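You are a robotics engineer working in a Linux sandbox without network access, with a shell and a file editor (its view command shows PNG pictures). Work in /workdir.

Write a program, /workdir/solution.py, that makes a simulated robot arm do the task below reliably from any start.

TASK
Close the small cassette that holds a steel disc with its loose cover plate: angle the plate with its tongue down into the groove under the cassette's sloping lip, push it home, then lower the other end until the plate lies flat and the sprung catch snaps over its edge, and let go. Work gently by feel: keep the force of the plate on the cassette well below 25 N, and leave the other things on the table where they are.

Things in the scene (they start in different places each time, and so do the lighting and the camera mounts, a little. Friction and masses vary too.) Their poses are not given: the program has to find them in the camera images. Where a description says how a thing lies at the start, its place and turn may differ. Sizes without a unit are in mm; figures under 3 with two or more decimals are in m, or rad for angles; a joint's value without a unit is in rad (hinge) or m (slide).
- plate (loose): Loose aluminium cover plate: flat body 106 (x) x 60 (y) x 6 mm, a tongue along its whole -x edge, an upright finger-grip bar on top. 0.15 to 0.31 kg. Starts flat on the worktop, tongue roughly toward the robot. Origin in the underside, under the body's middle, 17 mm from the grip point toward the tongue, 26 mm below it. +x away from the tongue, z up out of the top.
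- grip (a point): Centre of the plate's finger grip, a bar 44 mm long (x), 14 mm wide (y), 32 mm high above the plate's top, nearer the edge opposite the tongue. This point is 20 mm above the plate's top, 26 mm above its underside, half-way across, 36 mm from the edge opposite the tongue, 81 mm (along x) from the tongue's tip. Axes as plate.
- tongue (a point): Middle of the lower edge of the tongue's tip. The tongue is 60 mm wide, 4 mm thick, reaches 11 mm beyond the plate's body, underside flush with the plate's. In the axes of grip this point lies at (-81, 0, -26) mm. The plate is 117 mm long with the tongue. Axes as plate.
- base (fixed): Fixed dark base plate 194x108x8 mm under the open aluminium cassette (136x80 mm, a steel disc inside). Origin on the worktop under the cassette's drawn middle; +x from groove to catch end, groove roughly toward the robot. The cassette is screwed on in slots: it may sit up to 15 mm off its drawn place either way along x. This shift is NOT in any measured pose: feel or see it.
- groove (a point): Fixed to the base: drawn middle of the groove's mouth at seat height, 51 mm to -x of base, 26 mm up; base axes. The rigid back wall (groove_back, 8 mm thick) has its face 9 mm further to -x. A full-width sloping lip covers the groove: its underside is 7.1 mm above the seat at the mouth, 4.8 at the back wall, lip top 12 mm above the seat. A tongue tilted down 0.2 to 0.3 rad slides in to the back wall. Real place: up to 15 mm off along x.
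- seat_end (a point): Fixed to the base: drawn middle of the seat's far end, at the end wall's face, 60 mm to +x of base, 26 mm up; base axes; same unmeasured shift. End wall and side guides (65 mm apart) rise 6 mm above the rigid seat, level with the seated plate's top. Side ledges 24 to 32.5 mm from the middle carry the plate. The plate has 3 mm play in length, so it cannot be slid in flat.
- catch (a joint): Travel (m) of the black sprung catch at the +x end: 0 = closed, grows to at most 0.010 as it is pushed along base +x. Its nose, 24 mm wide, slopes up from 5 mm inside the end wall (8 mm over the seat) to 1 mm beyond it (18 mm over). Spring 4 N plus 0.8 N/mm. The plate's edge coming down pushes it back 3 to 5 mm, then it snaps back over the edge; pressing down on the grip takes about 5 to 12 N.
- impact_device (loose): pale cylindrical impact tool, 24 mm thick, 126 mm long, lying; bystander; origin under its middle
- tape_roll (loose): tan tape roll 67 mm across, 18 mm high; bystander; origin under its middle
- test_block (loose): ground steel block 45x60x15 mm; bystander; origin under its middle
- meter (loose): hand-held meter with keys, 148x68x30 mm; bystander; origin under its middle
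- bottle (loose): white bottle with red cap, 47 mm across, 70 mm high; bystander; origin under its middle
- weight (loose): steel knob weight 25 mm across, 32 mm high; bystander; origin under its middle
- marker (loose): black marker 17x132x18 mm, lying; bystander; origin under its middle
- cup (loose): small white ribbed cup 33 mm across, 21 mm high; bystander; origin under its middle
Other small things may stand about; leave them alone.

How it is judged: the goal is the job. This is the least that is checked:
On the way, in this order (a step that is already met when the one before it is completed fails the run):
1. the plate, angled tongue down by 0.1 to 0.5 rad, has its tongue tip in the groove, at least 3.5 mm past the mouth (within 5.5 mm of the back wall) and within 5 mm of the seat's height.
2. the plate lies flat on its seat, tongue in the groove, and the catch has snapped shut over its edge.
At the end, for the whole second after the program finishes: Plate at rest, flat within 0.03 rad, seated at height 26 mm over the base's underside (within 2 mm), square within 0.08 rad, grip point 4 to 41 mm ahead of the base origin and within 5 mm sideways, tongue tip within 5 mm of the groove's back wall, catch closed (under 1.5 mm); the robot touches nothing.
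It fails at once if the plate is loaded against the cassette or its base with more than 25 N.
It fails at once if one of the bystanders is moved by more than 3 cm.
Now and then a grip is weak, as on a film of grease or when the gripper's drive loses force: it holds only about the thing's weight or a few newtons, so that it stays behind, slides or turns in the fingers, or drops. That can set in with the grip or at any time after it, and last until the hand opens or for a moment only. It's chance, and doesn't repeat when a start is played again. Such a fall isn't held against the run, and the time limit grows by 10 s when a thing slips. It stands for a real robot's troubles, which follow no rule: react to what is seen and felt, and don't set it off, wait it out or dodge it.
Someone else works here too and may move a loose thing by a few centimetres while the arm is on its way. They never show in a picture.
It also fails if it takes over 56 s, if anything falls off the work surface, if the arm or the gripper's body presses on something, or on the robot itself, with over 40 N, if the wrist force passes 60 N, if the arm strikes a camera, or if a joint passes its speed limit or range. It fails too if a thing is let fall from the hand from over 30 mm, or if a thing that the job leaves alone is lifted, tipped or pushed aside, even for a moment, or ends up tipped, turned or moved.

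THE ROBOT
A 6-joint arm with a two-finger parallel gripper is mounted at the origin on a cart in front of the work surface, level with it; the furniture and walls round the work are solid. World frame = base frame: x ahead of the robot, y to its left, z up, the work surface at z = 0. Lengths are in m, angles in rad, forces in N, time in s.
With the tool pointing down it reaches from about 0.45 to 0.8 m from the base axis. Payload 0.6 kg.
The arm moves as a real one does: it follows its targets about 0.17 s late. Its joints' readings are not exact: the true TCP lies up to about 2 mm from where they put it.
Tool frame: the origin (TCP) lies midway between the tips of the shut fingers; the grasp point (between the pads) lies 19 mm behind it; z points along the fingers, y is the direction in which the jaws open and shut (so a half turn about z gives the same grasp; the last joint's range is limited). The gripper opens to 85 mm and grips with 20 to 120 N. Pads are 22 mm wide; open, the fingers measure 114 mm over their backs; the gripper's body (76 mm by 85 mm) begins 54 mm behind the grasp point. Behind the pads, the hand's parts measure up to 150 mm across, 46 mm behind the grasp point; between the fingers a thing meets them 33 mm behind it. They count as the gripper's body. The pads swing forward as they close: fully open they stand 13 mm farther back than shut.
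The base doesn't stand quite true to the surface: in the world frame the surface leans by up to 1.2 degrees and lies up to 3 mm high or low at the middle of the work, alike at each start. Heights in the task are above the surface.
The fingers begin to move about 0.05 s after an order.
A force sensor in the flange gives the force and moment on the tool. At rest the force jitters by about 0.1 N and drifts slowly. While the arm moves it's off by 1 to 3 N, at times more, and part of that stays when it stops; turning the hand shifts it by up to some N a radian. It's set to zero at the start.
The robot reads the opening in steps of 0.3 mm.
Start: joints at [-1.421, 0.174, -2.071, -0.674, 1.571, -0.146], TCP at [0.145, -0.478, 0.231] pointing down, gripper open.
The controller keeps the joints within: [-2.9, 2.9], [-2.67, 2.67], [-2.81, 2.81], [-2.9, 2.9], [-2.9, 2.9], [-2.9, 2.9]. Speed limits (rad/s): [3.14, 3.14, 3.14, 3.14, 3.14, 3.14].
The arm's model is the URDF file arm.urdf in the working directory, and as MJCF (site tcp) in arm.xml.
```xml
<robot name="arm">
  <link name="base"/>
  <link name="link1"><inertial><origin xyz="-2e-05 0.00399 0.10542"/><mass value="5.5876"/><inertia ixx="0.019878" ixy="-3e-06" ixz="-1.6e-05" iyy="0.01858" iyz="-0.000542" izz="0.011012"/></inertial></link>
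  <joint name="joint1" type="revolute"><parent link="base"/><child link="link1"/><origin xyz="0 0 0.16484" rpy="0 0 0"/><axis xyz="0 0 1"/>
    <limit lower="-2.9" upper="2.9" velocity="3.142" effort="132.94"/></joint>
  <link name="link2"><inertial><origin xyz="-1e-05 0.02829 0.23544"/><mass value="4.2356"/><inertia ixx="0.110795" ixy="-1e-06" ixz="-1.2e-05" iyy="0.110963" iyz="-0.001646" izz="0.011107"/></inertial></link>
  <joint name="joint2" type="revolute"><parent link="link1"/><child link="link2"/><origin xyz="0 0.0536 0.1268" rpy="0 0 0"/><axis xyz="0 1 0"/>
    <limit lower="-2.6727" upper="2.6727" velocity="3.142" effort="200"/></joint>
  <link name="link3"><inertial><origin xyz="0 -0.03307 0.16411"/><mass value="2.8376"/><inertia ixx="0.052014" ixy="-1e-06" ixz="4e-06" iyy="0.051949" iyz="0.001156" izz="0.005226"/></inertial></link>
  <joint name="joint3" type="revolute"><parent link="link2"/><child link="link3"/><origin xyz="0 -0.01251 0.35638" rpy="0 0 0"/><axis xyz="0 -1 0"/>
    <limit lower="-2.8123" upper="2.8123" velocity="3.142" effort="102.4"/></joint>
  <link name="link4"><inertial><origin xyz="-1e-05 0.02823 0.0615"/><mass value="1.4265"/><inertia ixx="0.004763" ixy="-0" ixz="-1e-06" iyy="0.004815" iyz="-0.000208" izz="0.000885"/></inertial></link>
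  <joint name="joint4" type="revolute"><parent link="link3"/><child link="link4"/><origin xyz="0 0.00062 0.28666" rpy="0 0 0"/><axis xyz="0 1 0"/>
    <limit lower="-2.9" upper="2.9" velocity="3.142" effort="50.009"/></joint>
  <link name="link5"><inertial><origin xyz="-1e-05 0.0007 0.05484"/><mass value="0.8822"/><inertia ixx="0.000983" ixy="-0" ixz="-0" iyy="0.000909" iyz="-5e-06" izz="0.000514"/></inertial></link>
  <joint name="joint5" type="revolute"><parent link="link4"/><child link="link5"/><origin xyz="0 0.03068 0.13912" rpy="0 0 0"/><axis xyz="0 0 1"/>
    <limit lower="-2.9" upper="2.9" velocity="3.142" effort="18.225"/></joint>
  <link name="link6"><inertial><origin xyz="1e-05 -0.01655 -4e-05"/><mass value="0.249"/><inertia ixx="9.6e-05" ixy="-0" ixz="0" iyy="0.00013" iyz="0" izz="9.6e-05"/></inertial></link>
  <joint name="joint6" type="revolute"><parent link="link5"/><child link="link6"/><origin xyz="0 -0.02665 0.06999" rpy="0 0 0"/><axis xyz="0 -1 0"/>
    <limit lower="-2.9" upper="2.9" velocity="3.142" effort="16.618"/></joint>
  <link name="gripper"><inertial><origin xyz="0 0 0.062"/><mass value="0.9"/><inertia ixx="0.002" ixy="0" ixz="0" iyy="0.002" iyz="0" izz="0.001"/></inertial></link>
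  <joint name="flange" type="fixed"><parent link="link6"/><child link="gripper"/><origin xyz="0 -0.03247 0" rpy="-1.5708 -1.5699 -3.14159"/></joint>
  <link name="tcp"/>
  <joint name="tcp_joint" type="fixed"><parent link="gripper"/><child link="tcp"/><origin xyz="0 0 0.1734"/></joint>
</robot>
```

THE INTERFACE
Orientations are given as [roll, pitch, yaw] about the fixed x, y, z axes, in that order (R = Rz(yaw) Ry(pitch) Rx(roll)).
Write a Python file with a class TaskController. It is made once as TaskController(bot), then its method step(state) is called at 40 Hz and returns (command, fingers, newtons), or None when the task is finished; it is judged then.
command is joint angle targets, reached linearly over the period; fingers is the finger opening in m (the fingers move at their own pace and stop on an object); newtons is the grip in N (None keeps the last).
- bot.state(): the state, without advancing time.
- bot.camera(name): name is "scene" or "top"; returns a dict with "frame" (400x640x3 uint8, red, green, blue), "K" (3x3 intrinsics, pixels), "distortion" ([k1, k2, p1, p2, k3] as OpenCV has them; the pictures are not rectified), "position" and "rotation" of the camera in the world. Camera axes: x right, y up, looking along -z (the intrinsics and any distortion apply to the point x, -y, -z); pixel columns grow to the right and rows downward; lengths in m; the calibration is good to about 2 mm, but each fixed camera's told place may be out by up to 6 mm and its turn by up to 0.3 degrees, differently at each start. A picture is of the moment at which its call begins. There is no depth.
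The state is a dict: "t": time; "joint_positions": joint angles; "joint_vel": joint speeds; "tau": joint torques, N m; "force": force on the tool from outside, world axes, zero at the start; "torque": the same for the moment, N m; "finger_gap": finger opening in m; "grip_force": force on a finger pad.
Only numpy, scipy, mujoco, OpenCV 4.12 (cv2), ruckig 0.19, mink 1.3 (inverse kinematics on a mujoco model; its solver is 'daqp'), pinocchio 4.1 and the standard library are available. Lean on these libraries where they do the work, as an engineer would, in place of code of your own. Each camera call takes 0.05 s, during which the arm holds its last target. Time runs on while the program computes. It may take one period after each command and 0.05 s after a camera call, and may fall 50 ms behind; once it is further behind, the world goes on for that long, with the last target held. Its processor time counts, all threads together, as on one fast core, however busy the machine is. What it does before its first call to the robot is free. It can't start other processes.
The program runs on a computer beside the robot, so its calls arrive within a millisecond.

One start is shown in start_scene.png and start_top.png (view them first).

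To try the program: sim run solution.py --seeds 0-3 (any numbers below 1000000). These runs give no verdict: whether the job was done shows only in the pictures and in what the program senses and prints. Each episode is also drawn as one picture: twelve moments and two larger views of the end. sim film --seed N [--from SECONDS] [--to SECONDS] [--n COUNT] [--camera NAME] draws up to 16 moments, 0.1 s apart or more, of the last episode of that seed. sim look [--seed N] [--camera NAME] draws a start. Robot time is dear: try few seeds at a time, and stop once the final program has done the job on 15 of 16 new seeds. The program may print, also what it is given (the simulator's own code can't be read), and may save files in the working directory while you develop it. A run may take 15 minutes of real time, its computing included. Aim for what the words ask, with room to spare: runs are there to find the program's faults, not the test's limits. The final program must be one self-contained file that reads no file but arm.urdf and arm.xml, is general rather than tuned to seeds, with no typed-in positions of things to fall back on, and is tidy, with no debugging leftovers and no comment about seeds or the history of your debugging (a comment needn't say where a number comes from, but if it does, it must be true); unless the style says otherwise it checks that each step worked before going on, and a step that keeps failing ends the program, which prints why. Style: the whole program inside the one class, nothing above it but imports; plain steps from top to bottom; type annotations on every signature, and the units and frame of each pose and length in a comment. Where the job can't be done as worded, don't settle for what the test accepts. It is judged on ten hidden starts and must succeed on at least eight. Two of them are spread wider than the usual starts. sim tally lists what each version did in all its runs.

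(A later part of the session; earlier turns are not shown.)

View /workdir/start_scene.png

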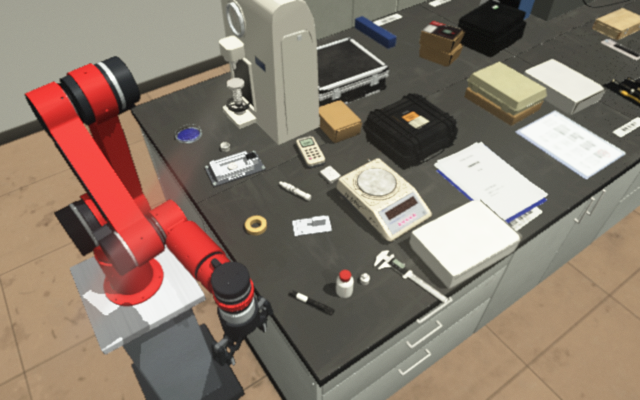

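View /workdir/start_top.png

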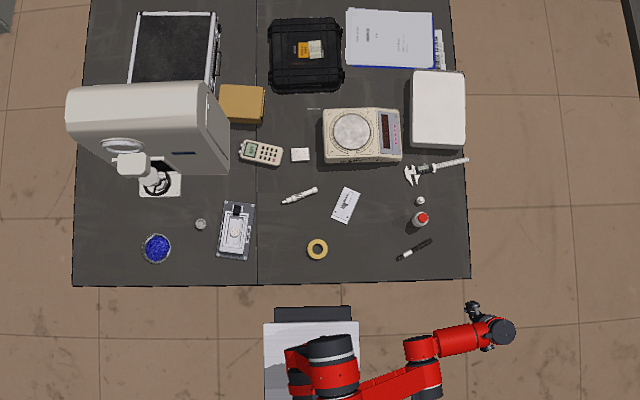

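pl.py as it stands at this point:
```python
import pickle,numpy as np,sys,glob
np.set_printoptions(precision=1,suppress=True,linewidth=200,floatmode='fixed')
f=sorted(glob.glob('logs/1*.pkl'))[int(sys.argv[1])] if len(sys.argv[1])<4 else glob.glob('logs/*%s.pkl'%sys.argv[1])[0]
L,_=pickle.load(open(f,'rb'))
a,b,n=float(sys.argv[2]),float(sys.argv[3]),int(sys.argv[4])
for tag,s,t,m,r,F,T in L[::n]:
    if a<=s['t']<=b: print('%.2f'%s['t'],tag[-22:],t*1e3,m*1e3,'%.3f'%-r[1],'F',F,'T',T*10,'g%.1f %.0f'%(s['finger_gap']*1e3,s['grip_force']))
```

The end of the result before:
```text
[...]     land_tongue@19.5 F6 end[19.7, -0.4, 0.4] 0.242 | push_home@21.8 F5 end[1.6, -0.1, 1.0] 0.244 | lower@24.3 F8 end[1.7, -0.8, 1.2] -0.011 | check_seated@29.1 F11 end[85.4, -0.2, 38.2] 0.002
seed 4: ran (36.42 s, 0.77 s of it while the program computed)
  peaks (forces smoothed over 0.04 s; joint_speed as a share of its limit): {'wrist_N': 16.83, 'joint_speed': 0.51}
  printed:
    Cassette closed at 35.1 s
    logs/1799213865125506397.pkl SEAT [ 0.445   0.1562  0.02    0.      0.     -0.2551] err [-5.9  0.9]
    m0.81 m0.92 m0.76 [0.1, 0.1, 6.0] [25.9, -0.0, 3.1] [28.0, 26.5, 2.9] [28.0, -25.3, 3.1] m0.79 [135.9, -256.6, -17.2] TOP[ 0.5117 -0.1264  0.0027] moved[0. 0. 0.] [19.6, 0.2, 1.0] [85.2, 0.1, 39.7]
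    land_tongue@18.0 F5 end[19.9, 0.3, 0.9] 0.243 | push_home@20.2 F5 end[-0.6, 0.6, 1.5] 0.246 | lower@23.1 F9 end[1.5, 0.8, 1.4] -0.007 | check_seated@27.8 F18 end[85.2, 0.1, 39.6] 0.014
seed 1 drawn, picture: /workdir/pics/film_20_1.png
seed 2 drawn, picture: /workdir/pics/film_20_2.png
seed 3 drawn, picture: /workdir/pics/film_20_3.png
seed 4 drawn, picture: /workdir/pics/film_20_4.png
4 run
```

```bash
cd /workdir; python3 pl.py 465682 25 27.6 2; echo;  python3 pl.py 506397 24 27.6 3; python3 pl.py 506397 29.5 35 6
```

View /workdir/pics/film_20_1.png

```text
25.02 lower/comply [0.8 0.0 0.4] [-0.1  0.0 -0.2] 0.190 F [2.2 0.5 3.7] T [-0.6 -2.3 -0.2] g13.3 40
25.07 lower/comply [0.8 0.0 0.4] [-0.1  0.0 -0.2] 0.183 F [1.3 0.0 3.3] T [-0.4 -1.5 -0.2] g13.3 40
25.12 lower/comply [0.8 0.0 0.5] [-0.1  0.0 -0.2] 0.177 F [1.7 0.3 3.4] T [-0.5 -0.9 -0.2] g13.3 40
25.17 lower/comply [0.8 0.0 0.5] [-0.2  0.0 -0.2] 0.171 F [1.8 0.3 3.0] T [-0.4 -0.3 -0.3] g13.3 40
25.22 lower/comply [0.8 0.0 0.5] [-0.2  0.0 -0.1] 0.165 F [1.1 0.5 2.8] T [-0.1  0.4 -0.2] g13.3 40
25.27 lower/comply [0.8 0.1 0.6] [-0.2 -0.0 -0.1] 0.159 F [0.8 0.4 2.7] T [-0.1  0.9 -0.2] g13.3 40
25.32 lower/comply [0.8 0.1 0.6] [-0.2 -0.0 -0.1] 0.152 F [-0.0 -0.1  2.1] T [-0.1  1.4 -0.1] g13.3 40
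25.37 lower/comply [0.8 0.1 0.6] [-0.2 -0.0 -0.1] 0.147 F [-0.3  0.1  2.6] T [-0.1  2.1 -0.1] g13.3 40
25.42 lower/comply [0.8 0.1 0.6] [-0.2 -0.0 -0.1] 0.142 F [-0.6  0.1  2.5] T [-0.2  2.9 -0.1] g13.3 40
25.47 lower/comply [0.8 0.1 0.6] [-0.3 -0.0  0.0] 0.137 F [-3.1 -0.3  4.0] T [-1.2  5.3 -0.2] g13.3 40
25.52 lower/comply [0.8 0.0 0.6] [-0.4  0.1  0.1] 0.134 F [-3.7 -0.8  4.9] T [-1.6  6.6 -0.3] g13.3 41
25.57 lower/comply [0.8 0.0 0.6] [-0.4  0.1  0.1] 0.130 F [-4.0 -0.3  5.4] T [-1.2  7.1 -0.2] g13.3 41
25.62 lower/comply [0.8 0.0 0.6] [-0.4  0.2  0.2] 0.127 F [-4.5 -0.7  4.7] T [-1.0  8.0 -0.3] g13.3 41
25.67 lower/comply [0.8 0.0 0.6] [-0.4  0.2  0.2] 0.124 F [-4.6 -0.3  5.2] T [-0.9  9.0 -0.2] g13.3 41
25.72 lower/comply [ 0.8 -0.0  0.6] [-0.4  0.2  0.2] 0.121 F [-5.1 -0.5  5.3] T [-0.8  9.9 -0.2] g13.3 41
25.77 lower/comply [ 0.8 -0.0  0.6] [-0.4  0.3  0.2] 0.118 F [-5.2 -0.1  5.1] T [-0.5 10.3 -0.3] g13.3 41
25.82 lower/comply [ 0.8 -0.0  0.6] [-0.3  0.3  0.2] 0.115 F [-5.4  0.1  4.9] T [-0.4 10.4 -0.3] g13.3 41
25.87 lower/comply [ 0.8 -0.0  0.6] [-0.3  0.3  0.2] 0.112 F [-5.1  0.1  5.3] T [-0.4 10.6 -0.2] g13.3 41
25.92 lower/comply [ 0.8 -0.0  0.6] [-0.4  0.1 -0.1] 0.108 F [-2.3  0.5  3.4] T [ 0.8  8.5 -0.3] g13.3 40
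25.97 lower/comply [0.8 0.0 0.6] [-0.4  0.1 -0.1] 0.105 F [-4.6  0.4  3.6] T [ 0.6 11.1 -0.3] g13.3 40
26.02 lower/comply [0.8 0.0 0.6] [-0.4  0.1 -0.1] 0.102 F [-4.4  0.6  3.9] T [ 0.6 11.9 -0.3] g13.3 40
26.07 lower/comply [0.8 0.0 0.6] [-0.4  0.0 -0.1] 0.099 F [-4.9  0.6  3.5] T [ 0.4 12.8 -0.2] g13.3 40
26.12 lower/comply [0.8 0.0 0.6] [-0.4  0.0 -0.1] 0.096 F [-5.3 -0.1  3.5] T [ 0.5 13.4 -0.2] g13.3 40
26.17 lower/comply [0.8 0.0 0.6] [-0.4  0.0 -0.1] 0.093 F [-5.1 -0.0  3.0] T [ 0.4 13.7 -0.2] g13.3 40
26.22 lower/comply [0.8 0.0 0.6] [-0.4  0.0 -0.1] 0.090 F [-5.9  0.3  3.4] T [ 0.2 13.6 -0.3] g13.3 40
26.27 lower/comply [0.8 0.0 0.6] [-0.4  0.0 -0.1] 0.087 F [-6.1  0.2  3.1] T [ 0.2 13.7 -0.4] g13.3 40
26.32 lower/comply [0.8 0.0 0.6] [-0.4  0.0 -0.1] 0.084 F [-5.8  0.1  3.1] T [ 0.2 13.7 -0.4] g13.3 40
26.37 lower/comply [0.8 0.0 0.6] [-0.4 -0.0 -0.1] 0.081 F [-6.0  0.1  3.0] T [ 0.2 13.7 -0.3] g13.3 40
26.42 lower/comply [0.8 0.1 0.6] [-0.4 -0.0 -0.0] 0.078 F [-5.9  0.6  3.7] T [ 0.2 13.7 -0.3] g13.3 40
26.47 lower/comply [0.8 0.1 0.6] [-0.5 -0.0 -0.1] 0.075 F [-5.9  0.3  3.7] T [ 0.0 13.9 -0.3] g13.3 40
26.52 lower/comply [0.8 0.1 0.6] [-0.5  0.0 -0.0] 0.072 F [-5.8  0.2  3.4] T [-0.0 13.9 -0.3] g13.3 40
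26.57 lower/comply [0.8 0.1 0.6] [-0.5  0.0 -0.0] 0.069 F [-5.8 -0.7  3.6] T [-0.0 13.9 -0.3] g13.3 40
26.62 lower/comply [0.8 0.1 0.6] [-0.5  0.0 -0.0] 0.066 F [-5.9 -0.3  3.8] T [-0.1 14.0 -0.2] g13.3 40
26.67 lower/comply [0.8 0.0 0.6] [-0.3 -0.5 -0.4] 0.063 F [-2.5  0.3  2.1] T [ 0.1 10.8 -0.3] g13.3 40
26.72 lower/comply [0.8 0.0 0.6] [-0.1 -0.6 -0.3] 0.060 F [-3.0 -0.6  1.6] T [-1.3 10.1 -0.3] g13.3 40
26.77 lower/comply [0.8 0.0 0.6] [ 0.1 -0.6 -0.2] 0.058 F [-2.9 -0.4  0.9] T [-0.7  9.2 -0.1] g13.3 40
26.82 lower/comply [0.8 0.0 0.6] [ 0.7 -0.7 -0.1] 0.056 F [-1.0 -0.0 -1.2] T [-0.3  4.7 -0.1] g13.3 40
26.87 lower/comply [0.8 0.0 0.6] [ 1.0 -0.8  0.1] 0.054 F [-0.7 -0.5 -1.7] T [-0.7  3.3 -0.1] g13.3 40
26.92 lower/comply [0.8 0.0 0.6] [ 1.1 -0.6  0.2] 0.051 F [-0.8 -0.3 -1.6] T [-0.3  2.0 -0.2] g13.3 40
26.97 lower/wait [0.8 0.0 0.6] [ 1.3 -0.5  0.5] 0.049 F [-0.6 -0.4 -1.4] T [-0.2  1.7 -0.2] g13.3 40
27.02 lower/wait [0.8 0.0 0.6] [ 1.5 -0.3  0.7] 0.047 F [-0.6 -0.4 -1.3] T [-0.1  1.1 -0.1] g13.3 40
27.07 lower/wait [0.8 0.0 0.6] [ 1.6 -0.1  0.9] 0.045 F [-0.5 -0.2 -0.7] T [-0.1  0.9 -0.0] g13.3 40
27.12 lower/comply [ 0.8 -0.0  0.6] [ 1.6 -0.0  1.0] 0.043 F [-0.5 -0.4 -0.4] T [-0.1  0.7 -0.1] g13.3 40
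27.17 lower/comply [ 0.8 -0.0  0.6] [1.6 0.0 1.0] 0.042 F [-0.1 -0.4  0.0] T [ 0.0  0.6 -0.1] g13.3 40
27.22 lower/comply [ 0.8 -0.0  0.6] [1.4 0.1 0.9] 0.041 F [-0.3  0.1 -0.4] T [ 0.1  0.6 -0.1] g13.3 40
27.27 lower/comply [ 0.8 -0.0  0.6] [1.3 0.1 0.9] 0.040 F [-0.8 -0.2  1.0] T [-0.5  0.4 -0.2] g13.3 40
27.32 lower/comply [ 0.8 -0.0  0.6] [1.4 0.1 1.0] 0.039 F [-0.4 -0.1  1.3] T [-0.4  0.3 -0.2] g13.3 40
27.37 lower/comply [ 0.8 -0.0  0.6] [1.5 0.2 1.1] 0.038 F [-1.3  0.1  2.1] T [-0.7  0.1 -0.4] g13.3 40
27.42 lower/comply [ 0.8 -0.0  0.6] [1.6 0.2 1.2] 0.037 F [-1.4 -0.3  2.5] T [-0.9 -0.1 -0.1] g13.3 40
27.47 let_go/wait [1.7 0.3 1.3] [1.7 0.3 1.3] 0.036 F [-0.8 -0.8  3.5] T [-1.1 -0.1 -0.4] g13.3 40
27.52 let_go/wait [1.7 0.3 1.3] [1.8 0.3 1.4] 0.035 F [-0.7 -0.2  3.6] T [-1.2 -0.4 -0.3] g13.3 40
27.57 let_go/wait [1.7 0.3 1.3] [1.6 0.3 1.2] 0.034 F [ 0.1 -0.9  2.1] T [-0.0  0.3 -0.0] g19.2 0

24.02 lower/comply [0.4 0.1 0.5] [-0.3  0.0 -0.1] 0.152 F [0.3 0.3 2.8] T [-0.7  1.1  0.3] g13.3 44
24.09 lower/comply [0.4 0.1 0.5] [-0.3  0.0 -0.1] 0.143 F [-0.3  0.1  2.8] T [-0.5  1.6  0.2] g13.3 44
24.17 lower/comply [0.4 0.1 0.5] [-0.3  0.0 -0.0] 0.137 F [-0.4  0.3  2.0] T [-0.5  2.1  0.2] g13.3 44
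24.24 lower/comply [0.4 0.1 0.5] [-0.3  0.0 -0.0] 0.131 F [-0.8  0.3  1.8] T [-0.5  2.5  0.2] g13.3 44
24.32 lower/comply [0.4 0.2 0.5] [-0.3  0.0  0.0] 0.126 F [-0.7  0.2  2.0] T [-0.4  2.5  0.3] g13.3 44
24.39 lower/comply [0.4 0.2 0.5] [-0.2  0.0  0.1] 0.122 F [-0.8  0.3  1.0] T [-0.3  2.1  0.1] g13.3 44
24.47 lower/comply [0.4 0.2 0.5] [-0.1  0.0  0.1] 0.118 F [-0.1  0.2  0.9] T [-0.3  1.9  0.2] g13.3 44
24.54 lower/comply [0.4 0.2 0.5] [0.0 0.0 0.2] 0.113 F [-0.9  0.3  1.0] T [-0.3  1.5  0.2] g13.3 44
24.62 lower/comply [0.4 0.2 0.5] [0.1 0.0 0.2] 0.109 F [-0.5  0.1  0.3] T [-0.2  1.2  0.2] g13.3 44
24.69 lower/comply [0.4 0.2 0.5] [0.1 0.1 0.2] 0.105 F [-0.6  0.7  0.8] T [-0.3  1.6  0.2] g13.3 44
24.77 lower/comply [0.4 0.2 0.5] [-0.1  0.2  0.3] 0.100 F [-1.9  0.1  2.1] T [-0.5  4.0  0.2] g13.3 44
24.84 lower/comply [0.4 0.2 0.5] [-0.3  0.4  0.4] 0.095 F [-4.2 -0.2  3.2] T [-0.8  7.0 -0.1] g13.3 44
24.92 lower/comply [0.4 0.2 0.5] [-0.3  0.5  0.4] 0.091 F [-4.9  0.0  3.0] T [-0.3  7.5  0.2] g13.3 44
24.99 lower/comply [0.4 0.2 0.5] [-0.2  0.5  0.4] 0.086 F [-4.8 -0.2  3.6] T [-0.1  7.8  0.2] g13.3 44
25.07 lower/comply [0.4 0.2 0.5] [-0.1  0.5  0.4] 0.082 F [-5.2  0.2  3.4] T [0.1 8.4 0.2] g13.3 44
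25.14 lower/comply [0.4 0.2 0.5] [-0.0  0.5  0.5] 0.078 F [-5.7  0.4  4.1] T [-0.0  8.7  0.2] g13.3 44
25.22 lower/comply [0.4 0.2 0.5] [-0.1  0.5  0.5] 0.073 F [-5.9  0.3  4.6] T [-0.1  9.2  0.2] g13.3 44
25.29 lower/comply [0.4 0.2 0.5] [-0.1  0.5  0.5] 0.069 F [-6.0  0.0  4.9] T [-0.2  9.8  0.1] g13.3 44
25.37 lower/comply [0.4 0.2 0.5] [-0.4  0.5  0.3] 0.063 F [-5.0  0.6  0.9] T [ 0.6 10.5  0.3] g13.3 44
25.44 lower/comply [0.4 0.3 0.5] [-0.8  0.3 -0.0] 0.057 F [-6.0  0.0  4.1] T [-0.7 13.9  0.0] g13.3 44
25.52 lower/comply [0.4 0.3 0.5] [-0.8  0.3 -0.0] 0.053 F [-5.9 -0.3  3.6] T [-1.0 14.1  0.1] g13.3 44
25.59 lower/comply [0.4 0.3 0.5] [-0.8  0.3 -0.0] 0.048 F [-6.0  0.6  4.5] T [-1.0 14.2  0.2] g13.3 44
25.67 lower/comply [0.4 0.3 0.5] [-0.8  0.3 -0.0] 0.044 F [-5.5  0.2  4.7] T [-1.1 14.2  0.2] g13.3 44
25.74 lower/comply [0.4 0.3 0.5] [-0.8  0.3  0.0] 0.040 F [-6.0 -0.0  4.7] T [-1.2 14.4  0.0] g13.3 44
25.82 lower/comply [0.4 0.3 0.5] [-0.8  0.3  0.0] 0.036 F [-6.0  0.1  4.9] T [-1.3 14.6  0.1] g13.3 44
25.89 lower/comply [0.4 0.3 0.5] [-0.8  0.3  0.0] 0.032 F [-5.7  0.1  5.5] T [-1.5 14.6  0.0] g13.3 44
25.97 lower/comply [0.4 0.3 0.5] [-0.9  0.3  0.0] 0.029 F [-5.9  0.4  5.2] T [-1.4 14.9  0.0] g13.3 44
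26.04 lower/comply [0.4 0.3 0.5] [-0.9  0.3  0.0] 0.026 F [-5.9  0.2  5.6] T [-1.6 15.0 -0.0] g13.3 44
26.12 lower/comply [0.4 0.3 0.5] [-0.9  0.3  0.0] 0.023 F [-3.4  1.3  0.5] T [0.4 9.7 0.2] g13.3 44
26.19 lower/wait [0.4 0.3 0.5] [-0.8  0.0 -0.3] 0.020 F [-2.8  0.9  0.3] T [ 0.6 10.2  0.1] g13.3 44
26.27 lower/wait [0.4 0.3 0.5] [-0.6 -0.0 -0.2] 0.018 F [-3.0  0.6  0.7] T [-0.3 10.0  0.0] g13.3 44
26.34 lower/comply [0.4 0.3 0.5] [-0.5 -0.1 -0.2] 0.017 F [-3.2  0.7 -0.1] T [-0.7 10.0  0.2] g13.3 44
26.42 lower/comply [0.4 0.4 0.5] [-0.4 -0.1 -0.2] 0.016 F [-3.3 -0.0 -0.4] T [-0.8  9.7  0.2] g13.3 44
26.49 lower/comply [0.4 0.4 0.5] [-0.2 -0.1 -0.1] 0.015 F [-2.3  0.7 -2.9] T [-0.3  5.4  0.2] g13.3 43
26.57 lower/comply [0.4 0.4 0.5] [ 0.3 -0.2 -0.0] 0.014 F [-1.2  0.1 -3.4] T [-0.4  4.1  0.2] g13.3 43
26.64 lower/comply [0.4 0.4 0.5] [ 0.4 -0.2  0.1] 0.012 F [-1.2 -0.3 -3.8] T [-0.6  3.0  0.2] g13.3 43
26.72 lower/comply [0.4 0.4 0.5] [ 0.6 -0.1  0.3] 0.011 F [-0.9 -0.2 -3.5] T [-0.5  2.0 -0.0] g13.3 43
26.79 lower/comply [0.4 0.4 0.5] [0.7 0.1 0.4] 0.009 F [-0.9  0.2 -3.4] T [-0.5  1.8  0.1] g13.3 43
26.87 lower/comply [0.4 0.4 0.5] [0.8 0.2 0.6] 0.007 F [-0.9  0.4 -3.4] T [-0.5  1.4  0.2] g13.3 43
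26.94 lower/comply [0.4 0.4 0.5] [0.9 0.4 0.8] 0.005 F [-0.8  0.2 -2.8] T [-0.4  1.0  0.1] g13.3 43
27.02 lower/comply [0.4 0.4 0.5] [1.1 0.5 0.9] 0.004 F [-0.5  0.1 -2.3] T [-0.3  0.7  0.1] g13.3 43
27.09 lower/comply [0.4 0.4 0.5] [1.2 0.6 1.0] 0.002 F [-0.6  0.0 -0.9] T [-0.1  0.1  0.2] g13.3 43
27.17 lower/comply [0.4 0.4 0.5] [1.3 0.7 1.2] 0.000 F [-0.4  0.5 -0.5] T [ 0.1 -0.5  0.3] g13.3 44
27.24 lower/comply [0.4 0.4 0.5] [1.4 0.7 1.2] -0.002 F [-0.4  0.1 -0.1] T [ 0.0 -0.8  0.1] g13.3 44
27.32 lower/comply [0.4 0.4 0.5] [1.2 0.7 1.1] -0.005 F [-0.7 -0.1  1.6] T [-0.5 -0.7  0.1] g13.3 44
27.39 lower/comply [0.4 0.5 0.5] [1.4 0.7 1.3] -0.006 F [-0.6  0.3  2.7] T [-0.7 -0.9  0.1] g13.3 44
27.47 let_go/wait [1.6 0.8 1.4] [1.6 0.8 1.4] -0.008 F [-0.9 -0.1  3.7] T [-1.1 -1.1 -0.0] g13.3 44
27.54 let_go/wait [1.6 0.8 1.4] [1.6 0.9 1.5] -0.010 F [-0.3  0.7  2.9] T [ 0.4 -0.6  0.2] g15.7 0
29.57 eck_seated/touch/touch [85.0 -0.0 45.7] [85.3  0.1 47.8] 0.001 F [-0.3  0.2 -0.3] T [-0.0 -0.7  0.2] g0.0 0
29.72 eck_seated/touch/touch [85.0 -0.0 44.2] [85.4  0.2 46.3] 0.001 F [ 0.2 -0.1  0.0] T [-0.0 -0.7  0.2] g0.0 0
29.87 eck_seated/touch/touch [85.0 -0.0 42.7] [85.2  0.1 44.7] 0.000 F [0.2 0.5 0.8] T [ 0.0 -0.7  0.3] g0.0 0
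30.02 eck_seated/touch/touch [85.0 -0.0 41.2] [85.1  0.0 43.1] 0.000 F [0.2 0.4 0.7] T [ 0.0 -0.7  0.2] g0.0 0
30.17 eck_seated/touch/touch [85.0 -0.0 39.7] [85.1 -0.0 41.6] 0.000 F [0.0 0.4 0.4] T [ 0.1 -0.7  0.2] g0.0 0
30.32 eck_seated/touch/touch [85.0 -0.0 38.2] [85.1 -0.0 40.1] 0.000 F [0.1 1.0 0.2] T [ 0.1 -0.7  0.2] g0.0 0
30.47 eated/touch/touch/wait [85.2  0.1 40.7] [85.3  0.1 39.6] 0.002 F [-5.4 -1.3  8.9] T [-4.6 11.5  0.2] g0.0 4
30.62 check_seated/comply [85.1  0.1 40.2] [85.2  0.1 39.7] 0.001 F [0.0 1.2 0.8] T [ 0.8 -0.3  0.2] g-0.0 0
30.77 check_seated/comply [85.1  0.2 39.3] [85.1  0.0 39.8] 0.001 F [0.9 1.2 0.2] T [ 0.5 -1.1  0.2] g-0.0 0
30.92 check_seated/comply [85.2  0.3 38.4] [85.2  0.0 39.7] 0.001 F [-0.7  0.5  1.1] T [-0.2  1.0  0.1] g0.0 1
31.07 check_seated/comply [84.8  0.2 37.9] [85.3  0.1 39.6] 0.002 F [-8.7 -2.9 11.6] T [-7.6 17.4  0.1] g0.0 6
31.22 check_seated/comply [84.1 -0.1 37.9] [85.2  0.1 39.6] 0.003 F [-8.8 -2.9 13.4] T [-7.6 18.0  0.1] g0.0 7
31.37 check_seated/comply [83.6 -0.3 37.8] [85.2  0.1 39.6] 0.004 F [-5.2 -1.5  9.3] T [-4.1  9.8  0.2] g0.0 5
31.52 check_seated/comply [83.3 -0.3 37.4] [85.2  0.1 39.7] 0.005 F [-2.3 -0.2  6.7] T [-1.4  4.0  0.3] g0.0 3
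31.67 check_seated/comply [83.2 -0.3 37.0] [85.2  0.1 39.6] 0.006 F [-2.7 -0.4  8.3] T [-2.1  5.3  0.2] g0.0 4
31.82 check_seated/comply [82.9 -0.4 36.7] [85.2  0.1 39.6] 0.007 F [-4.0 -1.2 10.7] T [-3.3  8.0  0.2] g0.0 5
31.97 check_seated/comply [82.6 -0.5 36.5] [85.2  0.1 39.6] 0.008 F [-3.9 -1.6 11.2] T [-3.3  7.7  0.3] g0.0 6
32.12 check_seated/comply [82.3 -0.6 36.4] [85.2  0.1 39.6] 0.009 F [-3.2 -0.8 10.3] T [-2.3  5.7  0.1] g0.0 5
32.27 check_seated/comply [82.1 -0.6 36.2] [85.2  0.1 39.6] 0.009 F [-2.2 -0.4  9.9] T [-1.6  4.2  0.1] g0.0 5
32.42 check_seated/comply [81.9 -0.7 35.9] [85.2  0.1 39.6] 0.010 F [-2.5 -0.8 10.5] T [-1.6  4.1  0.1] g0.0 5
32.57 check_seated/comply [81.8 -0.7 35.8] [85.2  0.1 39.6] 0.010 F [-2.8 -0.6 11.0] T [-1.6  4.2  0.1] g0.0 6
32.72 check_seated/comply [81.6 -0.8 35.6] [85.2  0.1 39.6] 0.011 F [-2.0 -0.3 11.2] T [-1.5  4.0  0.2] g0.0 6
32.87 check_seated/comply [81.4 -0.8 35.5] [85.2  0.1 39.6] 0.011 F [-2.3 -0.5 11.4] T [-1.3  3.5  0.2] g0.0 6
33.02 check_seated/comply [81.2 -0.8 35.4] [85.2  0.1 39.6] 0.012 F [-2.0 -0.2 11.4] T [-1.1  2.8  0.2] g0.0 6
33.17 check_seated/comply [81.1 -0.8 35.3] [85.2  0.1 39.6] 0.012 F [-1.7  0.1 11.5] T [-0.8  2.4  0.2] g0.0 6
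33.32 check_seated/comply [81.0 -0.8 35.2] [85.2  0.1 39.6] 0.013 F [-0.9 -0.4 11.9] T [-0.9  2.0  0.2] g0.0 6
33.47 check_seated/comply [80.9 -0.9 35.1] [85.2  0.1 39.6] 0.013 F [-1.4 -0.3 11.9] T [-1.1  1.9  0.2] g0.0 6
33.62 check_seated/comply [80.8 -0.9 35.0] [85.2  0.1 39.6] 0.013 F [-1.3 -0.0 12.1] T [-1.1  1.7  0.3] g0.0 6
33.77 check_seated/comply [80.7 -0.9 34.9] [85.2  0.1 39.6] 0.014 F [-1.3 -0.1 12.4] T [-1.1  1.6  0.2] g0.0 6
33.92 check_seated/comply [80.7 -0.9 34.9] [85.2  0.1 39.6] 0.014 F [-1.3 -0.1 12.2] T [-1.0  1.2  0.1] g0.0 6
34.07 check_seated/comply [80.6 -0.9 34.8] [85.2  0.1 39.6] 0.014 F [-0.6 -0.2 12.4] T [-0.9  1.0  0.2] g0.0 6
34.22 check_seated/comply [80.6 -1.0 34.7] [85.2  0.1 39.6] 0.014 F [-0.6 -0.5 12.7] T [-1.0  0.9  0.1] g0.0 6
34.37 check_seated/comply [80.5 -1.0 34.7] [85.2  0.1 39.6] 0.014 F [-0.7 -0.3 12.3] T [-0.9  1.0  0.3] g0.0 6
34.52 check_seated/comply [80.4 -1.0 34.7] [85.2  0.1 39.6] 0.014 F [-0.8 -0.1 12.6] T [-1.0  0.7  0.2] g0.0 6
34.67 rise/move [85.2  0.1 45.0] [85.2  0.1 39.7] 0.015 F [0.3 0.0 8.9] T [-0.2 -1.0  0.1] g0.0 4
34.82 rise/move [85.2  0.1 68.4] [82.6 -0.9 42.1] 0.006 F [-1.2  1.1 -2.9] T [ 0.1 -0.5  0.3] g0.0 0
34.97 rise/move [85.2  0.1 87.8] [84.2 -0.2 62.9] 0.011 F [ 0.7 -0.6 -0.6] T [ 0.1 -0.9  0.3] g0.0 0
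```

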